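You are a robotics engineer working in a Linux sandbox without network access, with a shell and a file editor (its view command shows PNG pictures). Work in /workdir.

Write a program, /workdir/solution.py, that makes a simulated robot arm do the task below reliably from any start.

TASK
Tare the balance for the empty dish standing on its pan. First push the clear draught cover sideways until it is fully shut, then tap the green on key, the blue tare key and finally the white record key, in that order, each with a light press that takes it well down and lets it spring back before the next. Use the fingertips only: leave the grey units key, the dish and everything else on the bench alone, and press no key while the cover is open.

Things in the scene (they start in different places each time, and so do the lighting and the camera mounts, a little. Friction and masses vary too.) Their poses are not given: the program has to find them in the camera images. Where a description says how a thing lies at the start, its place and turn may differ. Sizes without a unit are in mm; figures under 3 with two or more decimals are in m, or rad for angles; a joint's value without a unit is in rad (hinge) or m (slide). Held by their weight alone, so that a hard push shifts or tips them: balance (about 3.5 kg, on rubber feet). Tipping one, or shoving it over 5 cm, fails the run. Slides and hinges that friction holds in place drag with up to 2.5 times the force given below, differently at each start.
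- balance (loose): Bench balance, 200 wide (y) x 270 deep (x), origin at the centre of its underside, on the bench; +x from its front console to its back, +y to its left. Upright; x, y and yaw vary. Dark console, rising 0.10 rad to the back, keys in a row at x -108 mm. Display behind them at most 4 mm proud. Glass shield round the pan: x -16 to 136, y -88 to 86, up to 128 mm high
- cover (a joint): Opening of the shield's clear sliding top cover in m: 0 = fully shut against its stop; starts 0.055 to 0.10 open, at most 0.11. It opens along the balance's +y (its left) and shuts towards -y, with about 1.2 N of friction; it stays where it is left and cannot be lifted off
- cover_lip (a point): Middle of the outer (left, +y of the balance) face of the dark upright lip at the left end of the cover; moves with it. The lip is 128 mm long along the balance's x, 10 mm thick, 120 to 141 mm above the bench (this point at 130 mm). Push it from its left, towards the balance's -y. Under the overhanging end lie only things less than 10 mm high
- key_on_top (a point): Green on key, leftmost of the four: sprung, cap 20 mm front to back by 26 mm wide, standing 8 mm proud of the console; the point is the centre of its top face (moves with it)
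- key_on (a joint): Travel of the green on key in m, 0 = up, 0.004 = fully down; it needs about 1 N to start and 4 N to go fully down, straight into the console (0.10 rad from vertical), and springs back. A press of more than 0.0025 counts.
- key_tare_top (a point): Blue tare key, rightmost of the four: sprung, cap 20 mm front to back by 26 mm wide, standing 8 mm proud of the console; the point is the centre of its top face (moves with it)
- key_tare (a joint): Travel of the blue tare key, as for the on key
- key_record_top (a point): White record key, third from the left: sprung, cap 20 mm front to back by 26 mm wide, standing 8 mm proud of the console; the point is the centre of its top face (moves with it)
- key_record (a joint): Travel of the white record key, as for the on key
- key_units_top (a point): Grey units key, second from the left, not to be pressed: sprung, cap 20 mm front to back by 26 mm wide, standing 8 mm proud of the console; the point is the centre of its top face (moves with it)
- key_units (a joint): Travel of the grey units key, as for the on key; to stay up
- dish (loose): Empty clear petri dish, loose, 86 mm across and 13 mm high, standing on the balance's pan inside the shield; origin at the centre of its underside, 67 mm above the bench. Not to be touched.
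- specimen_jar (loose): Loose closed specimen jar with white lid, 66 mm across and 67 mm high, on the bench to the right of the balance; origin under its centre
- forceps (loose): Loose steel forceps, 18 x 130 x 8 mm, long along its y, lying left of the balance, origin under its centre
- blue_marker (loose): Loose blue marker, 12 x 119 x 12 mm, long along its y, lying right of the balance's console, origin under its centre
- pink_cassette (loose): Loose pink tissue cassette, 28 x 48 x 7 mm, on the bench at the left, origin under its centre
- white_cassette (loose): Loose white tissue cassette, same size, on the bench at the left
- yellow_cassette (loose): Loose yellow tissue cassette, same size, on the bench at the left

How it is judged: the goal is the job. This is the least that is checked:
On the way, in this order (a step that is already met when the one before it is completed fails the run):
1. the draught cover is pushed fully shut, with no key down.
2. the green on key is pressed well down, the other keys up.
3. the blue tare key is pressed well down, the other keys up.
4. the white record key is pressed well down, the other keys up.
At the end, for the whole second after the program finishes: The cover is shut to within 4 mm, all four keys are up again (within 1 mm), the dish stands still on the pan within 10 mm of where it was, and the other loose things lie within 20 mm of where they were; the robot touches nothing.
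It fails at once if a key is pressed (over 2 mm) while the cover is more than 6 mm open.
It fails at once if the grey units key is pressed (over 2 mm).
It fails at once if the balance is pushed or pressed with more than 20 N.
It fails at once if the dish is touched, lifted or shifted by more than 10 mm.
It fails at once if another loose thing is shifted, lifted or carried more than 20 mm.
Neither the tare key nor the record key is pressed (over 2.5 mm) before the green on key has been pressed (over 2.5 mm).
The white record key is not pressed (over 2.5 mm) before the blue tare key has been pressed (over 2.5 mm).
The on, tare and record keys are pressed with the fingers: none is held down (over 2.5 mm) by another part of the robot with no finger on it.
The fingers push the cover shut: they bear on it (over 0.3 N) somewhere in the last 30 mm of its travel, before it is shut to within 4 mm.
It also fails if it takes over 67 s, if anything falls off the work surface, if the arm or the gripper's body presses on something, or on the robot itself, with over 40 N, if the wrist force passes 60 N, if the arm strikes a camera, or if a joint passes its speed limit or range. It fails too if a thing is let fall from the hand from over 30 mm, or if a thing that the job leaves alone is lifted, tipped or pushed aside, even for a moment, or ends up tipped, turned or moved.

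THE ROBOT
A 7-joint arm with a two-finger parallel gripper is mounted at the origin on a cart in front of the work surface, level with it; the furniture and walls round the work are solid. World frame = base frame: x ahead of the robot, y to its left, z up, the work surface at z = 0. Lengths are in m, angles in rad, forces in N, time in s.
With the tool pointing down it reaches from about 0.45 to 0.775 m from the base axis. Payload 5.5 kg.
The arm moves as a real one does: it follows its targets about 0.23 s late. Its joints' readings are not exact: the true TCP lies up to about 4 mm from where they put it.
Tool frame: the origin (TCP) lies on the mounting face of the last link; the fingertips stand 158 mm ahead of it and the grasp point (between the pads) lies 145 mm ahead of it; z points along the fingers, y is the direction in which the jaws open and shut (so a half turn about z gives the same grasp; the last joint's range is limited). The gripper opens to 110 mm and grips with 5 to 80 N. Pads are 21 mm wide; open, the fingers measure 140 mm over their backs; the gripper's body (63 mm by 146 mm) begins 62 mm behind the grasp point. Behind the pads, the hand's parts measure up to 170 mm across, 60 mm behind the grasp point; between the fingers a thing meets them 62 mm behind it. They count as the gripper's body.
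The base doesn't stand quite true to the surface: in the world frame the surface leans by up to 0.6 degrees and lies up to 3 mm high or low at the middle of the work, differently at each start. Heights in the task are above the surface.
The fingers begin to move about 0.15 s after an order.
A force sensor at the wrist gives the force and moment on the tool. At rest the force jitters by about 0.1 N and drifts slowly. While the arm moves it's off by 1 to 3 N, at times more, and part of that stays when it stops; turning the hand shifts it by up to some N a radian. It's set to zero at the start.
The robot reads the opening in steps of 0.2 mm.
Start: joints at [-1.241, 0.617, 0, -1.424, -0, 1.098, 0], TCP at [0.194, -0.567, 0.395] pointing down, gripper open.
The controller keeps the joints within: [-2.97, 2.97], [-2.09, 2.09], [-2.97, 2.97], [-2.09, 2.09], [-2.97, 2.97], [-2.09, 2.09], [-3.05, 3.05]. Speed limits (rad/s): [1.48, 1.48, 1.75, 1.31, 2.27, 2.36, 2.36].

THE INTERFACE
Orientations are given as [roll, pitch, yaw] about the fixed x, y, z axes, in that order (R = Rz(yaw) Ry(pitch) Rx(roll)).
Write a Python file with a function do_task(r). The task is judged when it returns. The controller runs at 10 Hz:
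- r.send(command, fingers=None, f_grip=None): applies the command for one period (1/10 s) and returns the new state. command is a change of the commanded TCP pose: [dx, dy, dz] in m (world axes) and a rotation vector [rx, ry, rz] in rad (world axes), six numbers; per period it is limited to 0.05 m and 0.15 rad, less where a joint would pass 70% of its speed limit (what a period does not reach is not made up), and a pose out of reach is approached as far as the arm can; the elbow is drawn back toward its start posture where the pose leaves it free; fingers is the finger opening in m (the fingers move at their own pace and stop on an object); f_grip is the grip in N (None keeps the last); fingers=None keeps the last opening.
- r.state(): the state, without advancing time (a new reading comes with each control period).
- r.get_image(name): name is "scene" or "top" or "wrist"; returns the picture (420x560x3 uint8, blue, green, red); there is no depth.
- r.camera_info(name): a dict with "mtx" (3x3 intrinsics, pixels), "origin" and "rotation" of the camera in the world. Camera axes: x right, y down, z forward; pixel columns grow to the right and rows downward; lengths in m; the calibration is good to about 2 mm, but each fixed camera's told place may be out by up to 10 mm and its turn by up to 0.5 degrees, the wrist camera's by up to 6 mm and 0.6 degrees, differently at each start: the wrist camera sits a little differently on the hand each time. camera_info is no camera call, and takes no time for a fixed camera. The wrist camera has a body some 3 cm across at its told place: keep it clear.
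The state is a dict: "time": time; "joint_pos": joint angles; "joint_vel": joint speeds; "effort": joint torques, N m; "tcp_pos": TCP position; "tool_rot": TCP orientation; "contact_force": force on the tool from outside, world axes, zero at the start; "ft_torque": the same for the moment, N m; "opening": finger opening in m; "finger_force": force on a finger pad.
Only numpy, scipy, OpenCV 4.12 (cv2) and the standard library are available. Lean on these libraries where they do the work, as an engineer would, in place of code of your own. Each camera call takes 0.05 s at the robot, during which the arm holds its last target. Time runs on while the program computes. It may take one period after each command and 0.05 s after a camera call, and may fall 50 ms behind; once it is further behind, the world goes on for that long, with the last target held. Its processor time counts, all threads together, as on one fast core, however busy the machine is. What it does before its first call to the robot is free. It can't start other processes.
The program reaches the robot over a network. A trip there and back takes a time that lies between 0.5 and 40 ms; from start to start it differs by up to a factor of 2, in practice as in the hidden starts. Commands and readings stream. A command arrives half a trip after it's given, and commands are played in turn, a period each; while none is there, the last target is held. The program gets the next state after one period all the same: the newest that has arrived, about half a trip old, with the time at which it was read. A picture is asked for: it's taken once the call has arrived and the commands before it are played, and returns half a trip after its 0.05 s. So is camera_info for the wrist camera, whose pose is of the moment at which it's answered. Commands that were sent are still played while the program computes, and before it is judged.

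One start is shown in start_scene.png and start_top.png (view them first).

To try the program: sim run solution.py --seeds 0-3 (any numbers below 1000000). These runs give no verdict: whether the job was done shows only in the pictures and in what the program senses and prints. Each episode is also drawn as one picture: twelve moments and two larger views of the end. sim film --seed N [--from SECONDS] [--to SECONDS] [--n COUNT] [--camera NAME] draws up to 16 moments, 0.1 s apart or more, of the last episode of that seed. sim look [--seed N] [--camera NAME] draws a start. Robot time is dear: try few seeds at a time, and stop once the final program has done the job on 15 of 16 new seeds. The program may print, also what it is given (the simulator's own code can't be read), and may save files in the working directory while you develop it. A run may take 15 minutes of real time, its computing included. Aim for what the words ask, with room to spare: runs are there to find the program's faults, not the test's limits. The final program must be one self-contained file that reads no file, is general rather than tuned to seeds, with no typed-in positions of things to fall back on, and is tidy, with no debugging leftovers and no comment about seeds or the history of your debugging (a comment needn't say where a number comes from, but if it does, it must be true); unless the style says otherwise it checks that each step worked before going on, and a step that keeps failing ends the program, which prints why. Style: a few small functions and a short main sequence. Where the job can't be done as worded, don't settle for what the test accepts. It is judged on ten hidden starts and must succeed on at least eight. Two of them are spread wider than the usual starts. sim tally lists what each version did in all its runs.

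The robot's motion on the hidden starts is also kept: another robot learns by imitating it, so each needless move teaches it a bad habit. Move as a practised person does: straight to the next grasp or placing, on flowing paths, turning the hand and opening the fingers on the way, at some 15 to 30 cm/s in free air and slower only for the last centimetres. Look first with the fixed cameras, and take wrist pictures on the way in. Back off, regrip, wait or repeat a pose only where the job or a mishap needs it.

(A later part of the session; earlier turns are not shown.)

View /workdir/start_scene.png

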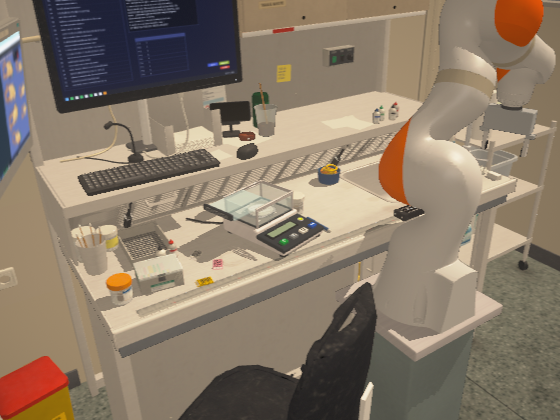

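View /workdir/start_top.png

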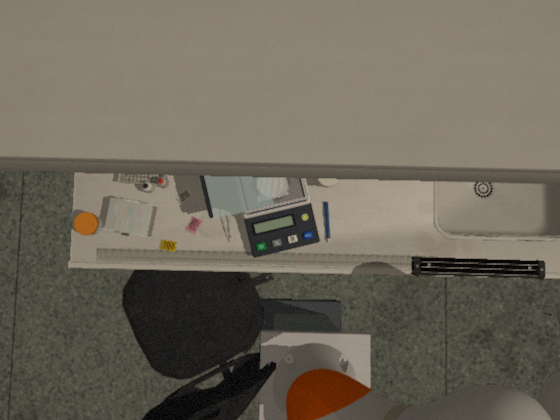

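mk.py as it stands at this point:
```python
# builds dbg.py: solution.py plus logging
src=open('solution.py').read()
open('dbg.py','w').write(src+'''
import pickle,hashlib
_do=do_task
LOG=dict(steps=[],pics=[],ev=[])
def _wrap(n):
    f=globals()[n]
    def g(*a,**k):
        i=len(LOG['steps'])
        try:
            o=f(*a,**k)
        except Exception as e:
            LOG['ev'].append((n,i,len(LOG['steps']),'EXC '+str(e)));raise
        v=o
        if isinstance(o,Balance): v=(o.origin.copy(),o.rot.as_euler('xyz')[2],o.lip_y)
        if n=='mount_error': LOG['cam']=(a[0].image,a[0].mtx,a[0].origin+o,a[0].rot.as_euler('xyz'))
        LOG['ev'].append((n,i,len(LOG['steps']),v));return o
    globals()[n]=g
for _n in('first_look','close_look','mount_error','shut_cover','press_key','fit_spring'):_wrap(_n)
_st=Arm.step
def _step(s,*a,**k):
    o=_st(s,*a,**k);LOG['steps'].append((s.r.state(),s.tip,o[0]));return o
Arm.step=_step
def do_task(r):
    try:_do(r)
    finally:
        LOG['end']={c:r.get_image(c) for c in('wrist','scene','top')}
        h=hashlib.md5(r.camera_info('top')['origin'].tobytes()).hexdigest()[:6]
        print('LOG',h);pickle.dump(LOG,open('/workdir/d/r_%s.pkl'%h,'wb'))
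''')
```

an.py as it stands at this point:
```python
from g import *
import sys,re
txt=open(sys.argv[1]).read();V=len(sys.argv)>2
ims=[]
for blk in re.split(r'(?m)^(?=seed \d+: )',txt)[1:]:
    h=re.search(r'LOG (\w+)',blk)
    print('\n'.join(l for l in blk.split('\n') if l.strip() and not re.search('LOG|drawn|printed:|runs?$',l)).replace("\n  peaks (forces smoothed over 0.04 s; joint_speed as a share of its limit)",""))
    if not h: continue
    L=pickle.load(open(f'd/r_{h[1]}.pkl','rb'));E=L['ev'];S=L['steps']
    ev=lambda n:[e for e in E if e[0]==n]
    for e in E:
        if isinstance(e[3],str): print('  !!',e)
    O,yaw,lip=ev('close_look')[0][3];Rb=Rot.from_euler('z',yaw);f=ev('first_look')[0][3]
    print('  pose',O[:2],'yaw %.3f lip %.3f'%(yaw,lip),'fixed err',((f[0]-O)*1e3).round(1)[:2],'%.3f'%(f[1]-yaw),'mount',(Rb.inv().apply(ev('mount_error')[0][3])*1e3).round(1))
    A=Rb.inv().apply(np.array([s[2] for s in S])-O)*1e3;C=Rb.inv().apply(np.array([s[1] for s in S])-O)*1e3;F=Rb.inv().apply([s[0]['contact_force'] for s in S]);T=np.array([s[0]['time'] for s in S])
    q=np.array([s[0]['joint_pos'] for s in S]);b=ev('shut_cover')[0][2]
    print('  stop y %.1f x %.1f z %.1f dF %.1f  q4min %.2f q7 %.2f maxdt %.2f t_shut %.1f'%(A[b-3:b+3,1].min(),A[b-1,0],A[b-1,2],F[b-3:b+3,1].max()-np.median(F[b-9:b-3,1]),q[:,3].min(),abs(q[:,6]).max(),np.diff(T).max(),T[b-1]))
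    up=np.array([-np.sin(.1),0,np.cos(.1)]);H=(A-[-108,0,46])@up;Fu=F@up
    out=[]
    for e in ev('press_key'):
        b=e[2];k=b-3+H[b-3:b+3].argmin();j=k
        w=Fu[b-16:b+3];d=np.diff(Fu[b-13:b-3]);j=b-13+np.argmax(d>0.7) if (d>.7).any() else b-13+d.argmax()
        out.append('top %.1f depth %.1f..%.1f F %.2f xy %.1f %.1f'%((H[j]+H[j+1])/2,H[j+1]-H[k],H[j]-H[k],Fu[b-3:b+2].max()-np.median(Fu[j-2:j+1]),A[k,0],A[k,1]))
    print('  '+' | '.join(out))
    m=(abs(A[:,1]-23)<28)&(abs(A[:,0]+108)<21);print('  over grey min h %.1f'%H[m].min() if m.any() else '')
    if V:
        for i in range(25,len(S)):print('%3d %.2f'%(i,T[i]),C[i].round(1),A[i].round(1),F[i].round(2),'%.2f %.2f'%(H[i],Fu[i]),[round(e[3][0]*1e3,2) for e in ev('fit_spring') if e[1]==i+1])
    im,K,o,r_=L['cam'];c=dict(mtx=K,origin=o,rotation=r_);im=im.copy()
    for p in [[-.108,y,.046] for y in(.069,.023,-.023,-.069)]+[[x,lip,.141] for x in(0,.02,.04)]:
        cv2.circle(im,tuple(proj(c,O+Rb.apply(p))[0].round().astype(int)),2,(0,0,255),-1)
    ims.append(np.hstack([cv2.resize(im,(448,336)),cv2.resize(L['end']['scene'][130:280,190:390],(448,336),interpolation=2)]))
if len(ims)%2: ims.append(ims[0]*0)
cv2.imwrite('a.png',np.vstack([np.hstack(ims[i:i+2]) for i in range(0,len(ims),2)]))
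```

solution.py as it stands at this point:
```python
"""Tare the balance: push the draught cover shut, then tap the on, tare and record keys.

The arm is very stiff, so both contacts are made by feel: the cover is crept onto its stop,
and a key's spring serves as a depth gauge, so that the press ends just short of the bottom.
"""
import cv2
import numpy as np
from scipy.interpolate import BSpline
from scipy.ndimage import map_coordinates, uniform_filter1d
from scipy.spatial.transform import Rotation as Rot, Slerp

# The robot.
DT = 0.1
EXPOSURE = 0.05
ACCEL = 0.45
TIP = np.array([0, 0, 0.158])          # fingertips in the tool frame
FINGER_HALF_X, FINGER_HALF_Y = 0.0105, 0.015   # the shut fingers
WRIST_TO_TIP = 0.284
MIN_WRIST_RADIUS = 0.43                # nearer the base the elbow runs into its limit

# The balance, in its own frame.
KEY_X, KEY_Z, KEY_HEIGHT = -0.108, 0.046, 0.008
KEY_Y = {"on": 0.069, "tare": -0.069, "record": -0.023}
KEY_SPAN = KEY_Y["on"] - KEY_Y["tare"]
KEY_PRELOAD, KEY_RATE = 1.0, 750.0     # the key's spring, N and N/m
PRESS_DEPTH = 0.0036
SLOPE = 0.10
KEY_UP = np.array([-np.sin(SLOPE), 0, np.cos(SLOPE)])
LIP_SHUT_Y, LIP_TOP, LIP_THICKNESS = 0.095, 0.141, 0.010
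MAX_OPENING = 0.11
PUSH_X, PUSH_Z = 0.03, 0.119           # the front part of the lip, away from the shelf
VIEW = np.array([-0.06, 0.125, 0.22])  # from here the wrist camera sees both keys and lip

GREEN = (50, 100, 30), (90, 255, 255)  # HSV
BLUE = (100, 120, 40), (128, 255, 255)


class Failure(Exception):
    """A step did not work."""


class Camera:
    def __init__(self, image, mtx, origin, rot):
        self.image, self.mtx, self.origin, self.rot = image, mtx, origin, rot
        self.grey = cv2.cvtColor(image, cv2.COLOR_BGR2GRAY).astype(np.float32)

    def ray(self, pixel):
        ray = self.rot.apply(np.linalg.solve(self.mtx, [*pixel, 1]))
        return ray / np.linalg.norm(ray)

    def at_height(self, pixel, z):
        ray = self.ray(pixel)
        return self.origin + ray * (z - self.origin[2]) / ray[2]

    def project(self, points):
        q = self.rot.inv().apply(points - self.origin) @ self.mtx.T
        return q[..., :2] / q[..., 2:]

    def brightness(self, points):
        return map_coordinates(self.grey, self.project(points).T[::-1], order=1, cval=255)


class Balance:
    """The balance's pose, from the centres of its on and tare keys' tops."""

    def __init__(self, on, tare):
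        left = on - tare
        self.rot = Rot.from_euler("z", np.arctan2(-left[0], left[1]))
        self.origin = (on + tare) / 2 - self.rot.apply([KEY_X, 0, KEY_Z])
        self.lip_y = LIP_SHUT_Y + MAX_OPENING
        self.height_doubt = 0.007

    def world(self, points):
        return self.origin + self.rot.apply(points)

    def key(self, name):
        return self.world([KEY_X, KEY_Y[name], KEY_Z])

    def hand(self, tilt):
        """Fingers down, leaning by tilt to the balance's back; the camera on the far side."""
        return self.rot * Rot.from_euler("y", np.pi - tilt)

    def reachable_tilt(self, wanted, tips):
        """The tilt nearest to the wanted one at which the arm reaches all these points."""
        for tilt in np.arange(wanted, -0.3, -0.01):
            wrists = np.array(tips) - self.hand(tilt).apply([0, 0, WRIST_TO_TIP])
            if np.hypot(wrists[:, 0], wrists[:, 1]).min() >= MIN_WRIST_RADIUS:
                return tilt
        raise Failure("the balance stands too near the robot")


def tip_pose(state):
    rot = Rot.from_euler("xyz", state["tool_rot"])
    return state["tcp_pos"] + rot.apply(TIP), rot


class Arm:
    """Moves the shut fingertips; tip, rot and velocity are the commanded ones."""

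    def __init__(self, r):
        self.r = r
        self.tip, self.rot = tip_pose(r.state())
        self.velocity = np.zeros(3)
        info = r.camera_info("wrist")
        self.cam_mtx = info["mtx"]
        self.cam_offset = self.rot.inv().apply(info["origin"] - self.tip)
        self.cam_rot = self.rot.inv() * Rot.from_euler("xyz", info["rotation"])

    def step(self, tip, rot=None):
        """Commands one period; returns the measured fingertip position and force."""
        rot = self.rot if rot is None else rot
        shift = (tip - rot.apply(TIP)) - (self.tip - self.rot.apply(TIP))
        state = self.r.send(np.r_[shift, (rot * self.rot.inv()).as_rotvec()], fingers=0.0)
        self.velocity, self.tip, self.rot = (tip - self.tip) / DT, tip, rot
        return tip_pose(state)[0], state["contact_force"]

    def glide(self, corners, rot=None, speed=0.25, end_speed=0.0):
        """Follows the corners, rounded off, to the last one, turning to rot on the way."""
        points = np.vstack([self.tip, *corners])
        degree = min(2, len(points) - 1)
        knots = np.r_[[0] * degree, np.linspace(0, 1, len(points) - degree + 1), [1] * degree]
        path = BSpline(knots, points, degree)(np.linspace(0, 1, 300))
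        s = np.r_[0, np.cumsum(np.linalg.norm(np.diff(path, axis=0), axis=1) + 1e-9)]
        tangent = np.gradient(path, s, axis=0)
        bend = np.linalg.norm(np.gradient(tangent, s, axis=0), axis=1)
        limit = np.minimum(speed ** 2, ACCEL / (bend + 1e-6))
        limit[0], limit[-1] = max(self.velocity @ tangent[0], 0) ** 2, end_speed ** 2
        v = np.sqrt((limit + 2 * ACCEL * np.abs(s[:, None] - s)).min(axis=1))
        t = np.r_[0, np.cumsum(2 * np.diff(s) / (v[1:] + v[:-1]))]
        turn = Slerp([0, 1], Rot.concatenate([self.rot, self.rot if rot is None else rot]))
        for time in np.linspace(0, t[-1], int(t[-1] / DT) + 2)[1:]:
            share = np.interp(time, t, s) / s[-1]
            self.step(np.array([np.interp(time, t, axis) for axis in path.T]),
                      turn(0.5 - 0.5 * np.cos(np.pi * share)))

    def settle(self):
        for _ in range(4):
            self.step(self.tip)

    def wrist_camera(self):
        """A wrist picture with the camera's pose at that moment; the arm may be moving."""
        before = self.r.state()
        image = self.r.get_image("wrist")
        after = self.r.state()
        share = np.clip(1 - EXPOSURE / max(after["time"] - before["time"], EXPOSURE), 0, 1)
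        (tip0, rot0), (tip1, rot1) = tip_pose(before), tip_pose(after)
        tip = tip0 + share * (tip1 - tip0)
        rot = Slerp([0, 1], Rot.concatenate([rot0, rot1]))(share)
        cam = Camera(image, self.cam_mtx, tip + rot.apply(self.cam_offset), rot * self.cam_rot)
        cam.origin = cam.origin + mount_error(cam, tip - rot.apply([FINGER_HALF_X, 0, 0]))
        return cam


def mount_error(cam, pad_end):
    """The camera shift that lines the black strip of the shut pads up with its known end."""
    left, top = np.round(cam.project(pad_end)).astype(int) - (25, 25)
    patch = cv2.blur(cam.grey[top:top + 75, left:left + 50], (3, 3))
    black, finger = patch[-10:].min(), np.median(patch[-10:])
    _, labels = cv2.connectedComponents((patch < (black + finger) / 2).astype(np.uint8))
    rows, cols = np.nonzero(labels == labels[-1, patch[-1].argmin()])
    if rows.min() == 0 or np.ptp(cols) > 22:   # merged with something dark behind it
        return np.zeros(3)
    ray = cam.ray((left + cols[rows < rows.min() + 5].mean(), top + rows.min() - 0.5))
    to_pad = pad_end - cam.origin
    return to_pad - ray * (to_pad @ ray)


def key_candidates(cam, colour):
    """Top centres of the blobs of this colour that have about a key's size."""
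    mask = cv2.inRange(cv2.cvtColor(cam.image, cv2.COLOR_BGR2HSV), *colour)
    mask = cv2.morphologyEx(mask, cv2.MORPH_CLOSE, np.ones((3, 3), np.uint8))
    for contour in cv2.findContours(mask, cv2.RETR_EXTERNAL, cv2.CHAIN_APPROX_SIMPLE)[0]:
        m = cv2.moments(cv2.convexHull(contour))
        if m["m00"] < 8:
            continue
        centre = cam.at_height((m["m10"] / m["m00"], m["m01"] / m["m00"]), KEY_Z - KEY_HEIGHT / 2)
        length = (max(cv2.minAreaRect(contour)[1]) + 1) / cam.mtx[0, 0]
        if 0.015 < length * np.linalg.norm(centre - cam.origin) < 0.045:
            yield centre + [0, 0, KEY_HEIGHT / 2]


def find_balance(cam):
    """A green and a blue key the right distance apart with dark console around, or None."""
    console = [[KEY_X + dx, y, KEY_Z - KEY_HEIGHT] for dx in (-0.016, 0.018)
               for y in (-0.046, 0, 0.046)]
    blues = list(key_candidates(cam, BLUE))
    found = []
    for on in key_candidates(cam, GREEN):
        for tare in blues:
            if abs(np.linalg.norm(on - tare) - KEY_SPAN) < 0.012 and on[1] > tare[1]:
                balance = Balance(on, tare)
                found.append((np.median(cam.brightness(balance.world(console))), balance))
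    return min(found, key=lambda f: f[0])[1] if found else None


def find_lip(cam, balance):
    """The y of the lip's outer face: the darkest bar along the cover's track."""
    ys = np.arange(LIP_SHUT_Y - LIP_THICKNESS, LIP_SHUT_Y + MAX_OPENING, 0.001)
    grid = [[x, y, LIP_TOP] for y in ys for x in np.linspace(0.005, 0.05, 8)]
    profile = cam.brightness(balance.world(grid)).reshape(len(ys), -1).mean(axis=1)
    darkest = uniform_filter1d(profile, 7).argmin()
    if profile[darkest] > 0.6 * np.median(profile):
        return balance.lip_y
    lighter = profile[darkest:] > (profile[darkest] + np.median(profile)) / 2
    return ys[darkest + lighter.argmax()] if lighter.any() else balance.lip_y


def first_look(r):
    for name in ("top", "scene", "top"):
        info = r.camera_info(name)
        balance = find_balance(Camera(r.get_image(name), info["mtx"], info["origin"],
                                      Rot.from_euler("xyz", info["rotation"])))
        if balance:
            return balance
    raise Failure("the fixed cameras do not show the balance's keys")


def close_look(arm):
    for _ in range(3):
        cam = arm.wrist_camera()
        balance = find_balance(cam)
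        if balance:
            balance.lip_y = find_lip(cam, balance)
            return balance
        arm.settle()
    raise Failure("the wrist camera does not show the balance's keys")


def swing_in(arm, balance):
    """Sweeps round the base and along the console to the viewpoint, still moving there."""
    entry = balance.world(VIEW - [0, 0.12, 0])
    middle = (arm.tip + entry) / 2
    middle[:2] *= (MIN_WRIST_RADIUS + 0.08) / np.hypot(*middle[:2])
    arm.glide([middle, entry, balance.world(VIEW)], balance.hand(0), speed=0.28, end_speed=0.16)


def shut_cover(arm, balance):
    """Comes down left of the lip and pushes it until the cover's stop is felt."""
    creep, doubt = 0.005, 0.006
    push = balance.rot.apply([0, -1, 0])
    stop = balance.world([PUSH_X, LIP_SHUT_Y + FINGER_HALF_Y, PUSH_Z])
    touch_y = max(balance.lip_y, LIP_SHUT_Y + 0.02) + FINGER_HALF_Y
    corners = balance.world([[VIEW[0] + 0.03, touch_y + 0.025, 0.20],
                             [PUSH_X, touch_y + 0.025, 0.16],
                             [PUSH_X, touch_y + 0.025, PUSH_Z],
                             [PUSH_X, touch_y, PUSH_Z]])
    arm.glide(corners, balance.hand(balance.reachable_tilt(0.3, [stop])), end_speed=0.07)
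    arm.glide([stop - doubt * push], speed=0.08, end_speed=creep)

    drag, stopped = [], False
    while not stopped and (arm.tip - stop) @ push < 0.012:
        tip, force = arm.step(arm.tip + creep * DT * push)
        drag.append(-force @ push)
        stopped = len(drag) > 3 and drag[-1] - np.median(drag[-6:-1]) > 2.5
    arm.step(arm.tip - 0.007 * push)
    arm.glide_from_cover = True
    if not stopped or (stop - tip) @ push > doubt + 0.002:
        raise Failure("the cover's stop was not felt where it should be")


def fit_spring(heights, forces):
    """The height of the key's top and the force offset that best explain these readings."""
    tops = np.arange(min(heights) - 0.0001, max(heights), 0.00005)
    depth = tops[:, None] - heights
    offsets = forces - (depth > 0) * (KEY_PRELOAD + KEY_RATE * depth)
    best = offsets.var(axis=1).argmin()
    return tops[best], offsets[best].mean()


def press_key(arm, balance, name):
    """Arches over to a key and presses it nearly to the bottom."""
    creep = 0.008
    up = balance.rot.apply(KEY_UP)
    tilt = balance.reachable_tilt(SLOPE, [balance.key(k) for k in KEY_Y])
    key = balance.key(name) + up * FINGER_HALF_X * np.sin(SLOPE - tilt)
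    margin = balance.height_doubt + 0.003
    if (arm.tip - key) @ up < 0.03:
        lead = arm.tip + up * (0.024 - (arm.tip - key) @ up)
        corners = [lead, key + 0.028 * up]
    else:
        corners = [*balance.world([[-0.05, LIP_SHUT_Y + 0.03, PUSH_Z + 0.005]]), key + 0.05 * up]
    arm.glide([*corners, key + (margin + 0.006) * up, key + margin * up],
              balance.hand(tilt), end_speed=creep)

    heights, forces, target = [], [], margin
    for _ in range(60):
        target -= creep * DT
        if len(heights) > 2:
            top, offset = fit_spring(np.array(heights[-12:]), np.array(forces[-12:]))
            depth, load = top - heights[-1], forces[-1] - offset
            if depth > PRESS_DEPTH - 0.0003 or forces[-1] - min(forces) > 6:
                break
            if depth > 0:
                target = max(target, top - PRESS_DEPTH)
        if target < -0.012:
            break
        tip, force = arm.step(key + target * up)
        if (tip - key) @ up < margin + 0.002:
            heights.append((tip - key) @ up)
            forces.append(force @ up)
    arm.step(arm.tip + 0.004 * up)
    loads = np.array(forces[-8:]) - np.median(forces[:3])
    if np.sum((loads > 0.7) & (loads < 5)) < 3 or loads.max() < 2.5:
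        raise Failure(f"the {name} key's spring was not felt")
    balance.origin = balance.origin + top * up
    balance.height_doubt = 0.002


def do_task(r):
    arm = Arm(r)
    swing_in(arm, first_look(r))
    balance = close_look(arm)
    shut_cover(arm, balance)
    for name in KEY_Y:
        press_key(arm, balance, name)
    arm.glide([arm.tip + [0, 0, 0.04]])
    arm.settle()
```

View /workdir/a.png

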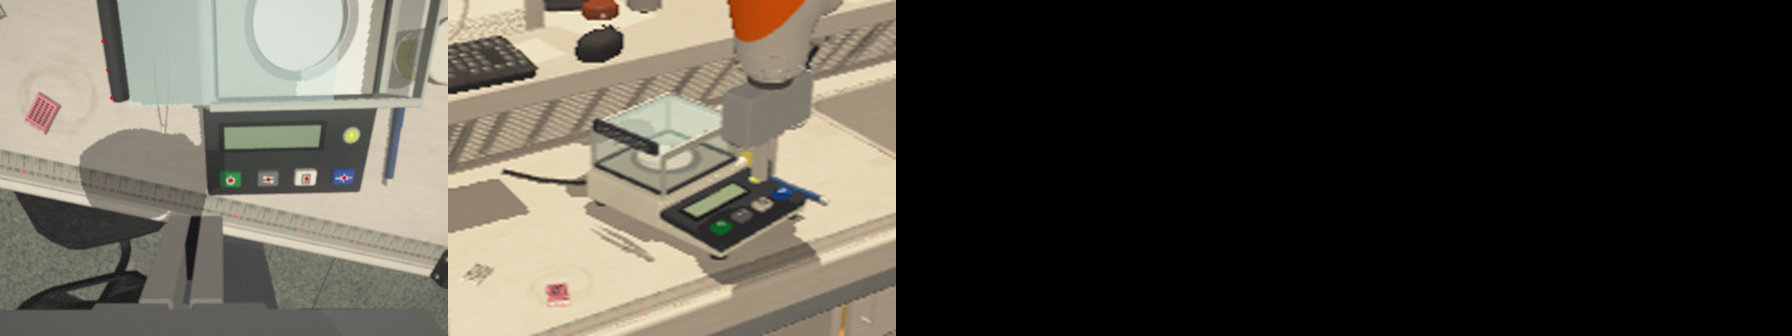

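```bash
cd /workdir; python3 - <<'E'
s=open('solution.py').read()
s=s.replace("PRESS_DEPTH = 0.0036","PRESS_DEPTH = 0.0038").replace("= 0.095, 0.141","= 0.093, 0.141")
s=s.replace("""        self.velocity = np.zeros(3)
        info""","""        self.velocity = np.zeros(3)
        self.tips, self.forces = [], []    # as measured, one per period
        info""")
s=s.replace('''        """Commands one period; returns the measured fingertip position and force."""
''','')
s=s.replace("""        return tip_pose(state)[0], state["contact_force"]
""","""        self.tips.append(tip_pose(state)[0])
        self.forces.append(state["contact_force"])
""")
s=s[:s.index("def shut_cover")]+'''def shut_cover(arm, balance):
    """Comes down left of the lip and pushes it until the cover's stop is felt."""
    creep, doubt = 0.003, 0.004
    push = balance.rot.apply([0, -1, 0])
    stop = balance.world([PUSH_X, LIP_SHUT_Y + FINGER_HALF_Y, PUSH_Z])
    touch_y = max(balance.lip_y, LIP_SHUT_Y + 0.02) + FINGER_HALF_Y
    corners = balance.world([[VIEW[0] + 0.03, touch_y + 0.025, 0.20],
                             [PUSH_X, touch_y + 0.025, 0.16],
                             [PUSH_X, touch_y + 0.025, PUSH_Z],
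                             [PUSH_X, touch_y, PUSH_Z]])
    arm.glide(corners, balance.hand(balance.reachable_tilt(0.3, [stop])), end_speed=0.07)
    arm.glide([stop - doubt * push], speed=0.08, end_speed=creep)

    stopped = False
    while not stopped and (arm.tip - stop) @ push < 0.010:
        arm.step(arm.tip + creep * DT * push)
        drag = -np.array(arm.forces[-6:]) @ push
        speed = (arm.tips[-1] - arm.tips[-2]) @ push / DT
        stopped = drag[-1] - np.median(drag[:-1]) > 1.7 + 50 * speed   # noise grows with speed
    gap = (stop - arm.tips[-1]) @ push
    arm.step(arm.tip - 0.007 * push)
    if not stopped or gap > doubt + 0.001:
        raise Failure("the cover's stop was not felt where it should be")


def fit_spring(heights, forces):
    """The height of the key's top that best explains these readings, whatever their offset."""
    tops = np.arange(min(heights) - 0.0001, max(heights), 0.00005)
    depth = tops[:, None] - heights
    spring = (depth > 0) * (KEY_PRELOAD + KEY_RATE * depth)
    return tops[(forces - spring).var(axis=1).argmin()]


def feel_press(arm, key, up, start):
    """Creeps from start above the expected key into it; returns its top's height, or None."""
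    heights, forces, target, top = [], [], start, None
    while target > -0.012 and len(heights) < 50:
        target -= KEY_CREEP * DT
        if top is not None:
            target = max(target, top - PRESS_DEPTH)
        arm.step(key + target * up)
        height = (arm.tips[-1] - key) @ up
        if height < start + 0.002 or heights:
            heights.append(height)
            forces.append(arm.forces[-1] @ up)
        if len(heights) > 2:
            top = fit_spring(np.array(heights[-12:]), np.array(forces[-12:]))
            if top - height > PRESS_DEPTH - 0.0003 or forces[-1] - min(forces) > 6:
                break
    arm.step(arm.tip + 0.004 * up)
    if top is None:
        return None
    loads = np.array(forces[-12:]) - np.median(forces[:3])
    springy = np.sum((loads > 0.8) & (loads < 5)) >= 3 and loads.max() > 2.5
    return top if springy else None


def press_key(arm, balance, name):
    """Arches over to a key and presses it nearly to the bottom."""
    up = balance.rot.apply(KEY_UP)
    tilt = balance.reachable_tilt(SLOPE, [balance.key(k) for k in KEY_Y])
    key = balance.key(name) + up * FINGER_HALF_X * np.sin(SLOPE - tilt)
    height = (arm.tip - key) @ up
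    if height < 0.03:   # lifting off the previous key
        corners = [arm.tip + (0.024 - height) * up, key + 0.028 * up]
    else:               # round the shield's front left corner
        corners = [balance.world([-0.05, 0.125, PUSH_Z + 0.005]), key + 0.05 * up]
    start = balance.height_doubt + 0.003
    arm.glide([*corners, key + (start + 0.006) * up, key + start * up],
              balance.hand(tilt), end_speed=KEY_CREEP)
    top = feel_press(arm, key, up, start)
    if top is None:
        raise Failure(f"the {name} key's spring was not felt")
    balance.origin, balance.height_doubt = balance.origin + top * up, 0.002


def attempt(action, arm, balance, *args):
    """Runs a step, with a fresh look before each retry; returns the balance as last seen."""
    for tries_left in (2, 1, 0):
        try:
            action(arm, balance, *args)
            return balance
        except Failure as why:
            if not tries_left:
                raise
            print(f"Trying again: {why}")
            view = balance.world(VIEW)
            arm.glide([np.r_[arm.tip[:2], view[2]], view], balance.hand(0))
            arm.settle()
            balance = close_look(arm)


def do_task(r):
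    arm = Arm(r)
    try:
        swing_in(arm, first_look(r))
        balance = attempt(shut_cover, arm, close_look(arm))
        for name in ("on", "tare", "record"):
            balance = attempt(press_key, arm, balance, name)
    except Failure as why:
        print(f"Stopping: {why}")
    arm.glide([arm.tip + [0, 0, 0.04]])
    arm.settle()
'''
s=s.replace("PRESS_DEPTH = 0.0038\n","PRESS_DEPTH, KEY_CREEP = 0.0038, 0.008\n")
open('solution.py','w').write(s)
a=open('an.py').read().replace("e[3][0]*1e3","e[3]*1e3");open('an.py','w').write(a)
E
python3 mk.py; sim run dbg.py --seeds 2-7 > o.txt; python3 an.py o.txt
```

View /workdir/a.png

```text
seed 2: stopped at 0.42 s: the program stopped with an error, or used up its computing time (0.42 s): {'wrist_N': 0.27, 'joint_speed': 0.02}
    Traceback (most recent call last):
      File "/workdir/dbg.py", line 364, in do_task
        try:_do(r)
            ~~~^^^
      File "/workdir/dbg.py", line 333, in do_task
        swing_in(arm, first_look(r))
        ~~~~~~~~^^^^^^^^^^^^^^^^^^^^
      File "/workdir/dbg.py", line 235, in swing_in
        arm.glide([middle, entry, balance.world(VIEW)], balance.hand(0), speed=0.28, end_speed=0.16)
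        ~~~~~~~~~^^^^^^^^^^^^^^^^^^^^^^^^^^^^^^^^^^^^^^^^^^^^^^^^^^^^^^^^^^^^^^^^^^^^^^^^^^^^^^^^^^^
      File "/workdir/dbg.py", line 134, in glide
        self.step(np.array([np.interp(time, t, axis) for axis in path.T]),
        ~~~~~~~~~^^^^^^^^^^^^^^^^^^^^^^^^^^^^^^^^^^^^^^^^^^^^^^^^^^^^^^^^^
      File "/workdir/dbg.py", line 361, in _step
    TypeError: 'NoneType' object is not subscriptable
Traceback (most recent call last):
  File "/workdir/an.py", line 13, in <module>
    O,yaw,lip=ev('close_look')[0][3];Rb=Rot.from_euler('z',yaw);f=ev('first_look')[0][3]
              ~~~~~~~~~~~~~~~~^^^
IndexError: list index out of range
```

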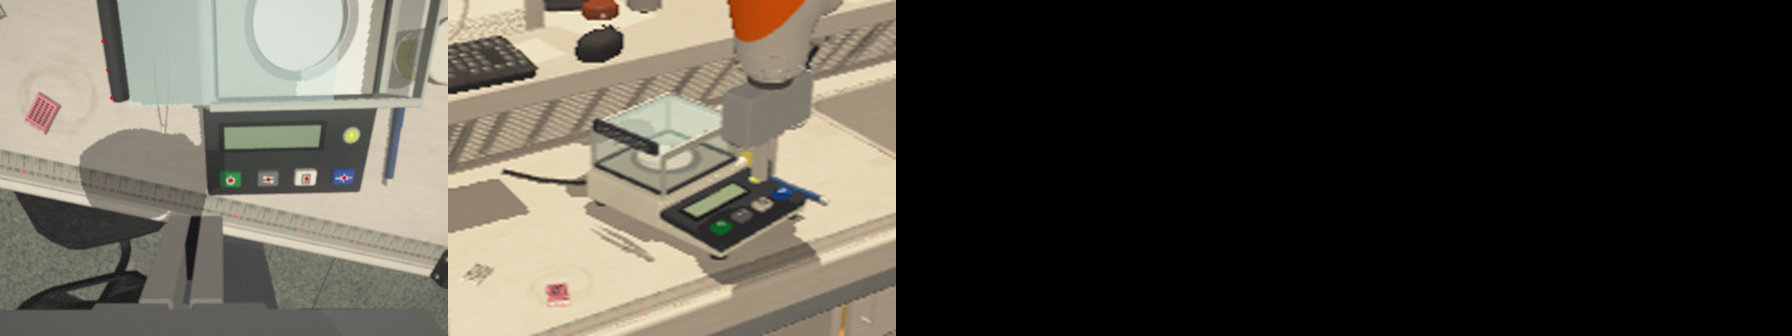

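```bash
cd /workdir; sed -i 's/s.tip,o\[0\]/s.tip,s.tips[-1]/' mk.py; python3 mk.py; sim run dbg.py --seeds 2-7 > o.txt; python3 an.py o.txt
```

View /workdir/a.png

```text
seed 2: ran (20.2 s): {'wrist_N': 8.48, 'joint_speed': 0.36}
  pose [ 0.5318 -0.0746] yaw -0.084 lip 0.171 fixed err [2.8 2.5] -0.007 mount [ 4.5  1.3 -2.4]
  stop y 107.1 x 30.1 z 119.0 dF 5.4  q4min -2.05 q7 0.61 maxdt 0.18 t_shut 7.7
  top -1.7 depth 3.6..4.4 F 3.60 xy -107.4 69.0 | top -2.7 depth 3.6..4.4 F 3.28 xy -107.3 -69.0 | top -2.9 depth 3.4..4.2 F 3.48 xy -107.3 -23.0
  over grey min h 17.7
seed 3: ran (20.82 s): {'wrist_N': 6.06, 'joint_speed': 0.39}
  pose [0.5494 0.0731] yaw 0.120 lip 0.151 fixed err [ -5.2 -10.8] -0.008 mount [ 2.1  0.3 -1.1]
  stop y 105.4 x 30.0 z 119.0 dF 3.5  q4min -2.04 q7 0.64 maxdt 0.18 t_shut 8.3
  top -3.9 depth 3.3..4.1 F 3.79 xy -107.2 69.0 | top -3.7 depth 3.5..4.3 F 3.46 xy -107.2 -69.0 | top -3.9 depth 3.1..3.9 F 3.42 xy -107.2 -23.0
  over grey min h 15.9
seed 4: ran (19.16 s): {'wrist_N': 7.89, 'joint_speed': 0.37}
  pose [ 0.561  -0.0266] yaw -0.081 lip 0.174 fixed err [-12.    4.3] -0.015 mount [-0.6  0.6  0.4]
  stop y 108.0 x 30.0 z 119.1 dF 4.2  q4min -2.04 q7 0.67 maxdt 0.17 t_shut 7.5
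  top 2.1 depth 3.2..4.0 F 3.77 xy -107.9 69.0 | top 2.3 depth 2.8..3.6 F 3.33 xy -107.9 -69.0 | top 2.9 depth 3.6..4.4 F 3.13 xy -107.9 -23.0
  over grey min h 22.3
seed 5: ran (20.06 s): {'wrist_N': 6.33, 'joint_speed': 0.38}
  pose [0.5218 0.1726] yaw -0.007 lip 0.149 fixed err [-5.   0.3] -0.005 mount [-2.9  2.   1.6]
  stop y 107.7 x 30.1 z 119.1 dF 2.7  q4min -2.04 q7 0.92 maxdt 0.17 t_shut 7.9
  top -0.0 depth 3.6..4.4 F 3.74 xy -107.6 69.0 | top -1.0 depth 3.6..4.4 F 3.46 xy -107.5 -69.0 | top -1.3 depth 2.8..3.6 F 3.10 xy -107.6 -23.0
  over grey min h 19.8
seed 6: ran (19.15 s): {'wrist_N': 6.94, 'joint_speed': 0.37}
  pose [ 0.547  -0.0133] yaw 0.034 lip 0.196 fixed err [-2.5 -1.7] 0.002 mount [ 3.   2.  -1.5]
  stop y 109.1 x 29.9 z 118.9 dF 4.2  q4min -2.05 q7 0.65 maxdt 0.17 t_shut 7.5
  top 1.9 depth 3.3..4.1 F 3.84 xy -107.8 69.0 | top 1.9 depth 3.2..4.0 F 3.50 xy -107.8 -69.0 | top 2.0 depth 3.5..4.3 F 3.35 xy -107.8 -23.0
  over grey min h 21.8
seed 7: ran (19.97 s): {'wrist_N': 7.83, 'joint_speed': 0.38}
  pose [0.5455 0.0553] yaw -0.019 lip 0.161 fixed err [-0.4  1. ] -0.011 mount [ 1.6 -1.4 -1. ]
  stop y 107.7 x 29.8 z 118.9 dF 3.8  q4min -2.04 q7 0.75 maxdt 0.17 t_shut 7.8
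  top 0.4 depth 3.6..4.4 F 4.70 xy -107.6 69.0 | top -0.6 depth 3.6..4.4 F 3.62 xy -107.5 -69.0 | top 2.7 depth 6.0..7.1 F 3.95 xy -107.6 -23.0
  over grey min h 20.2
```

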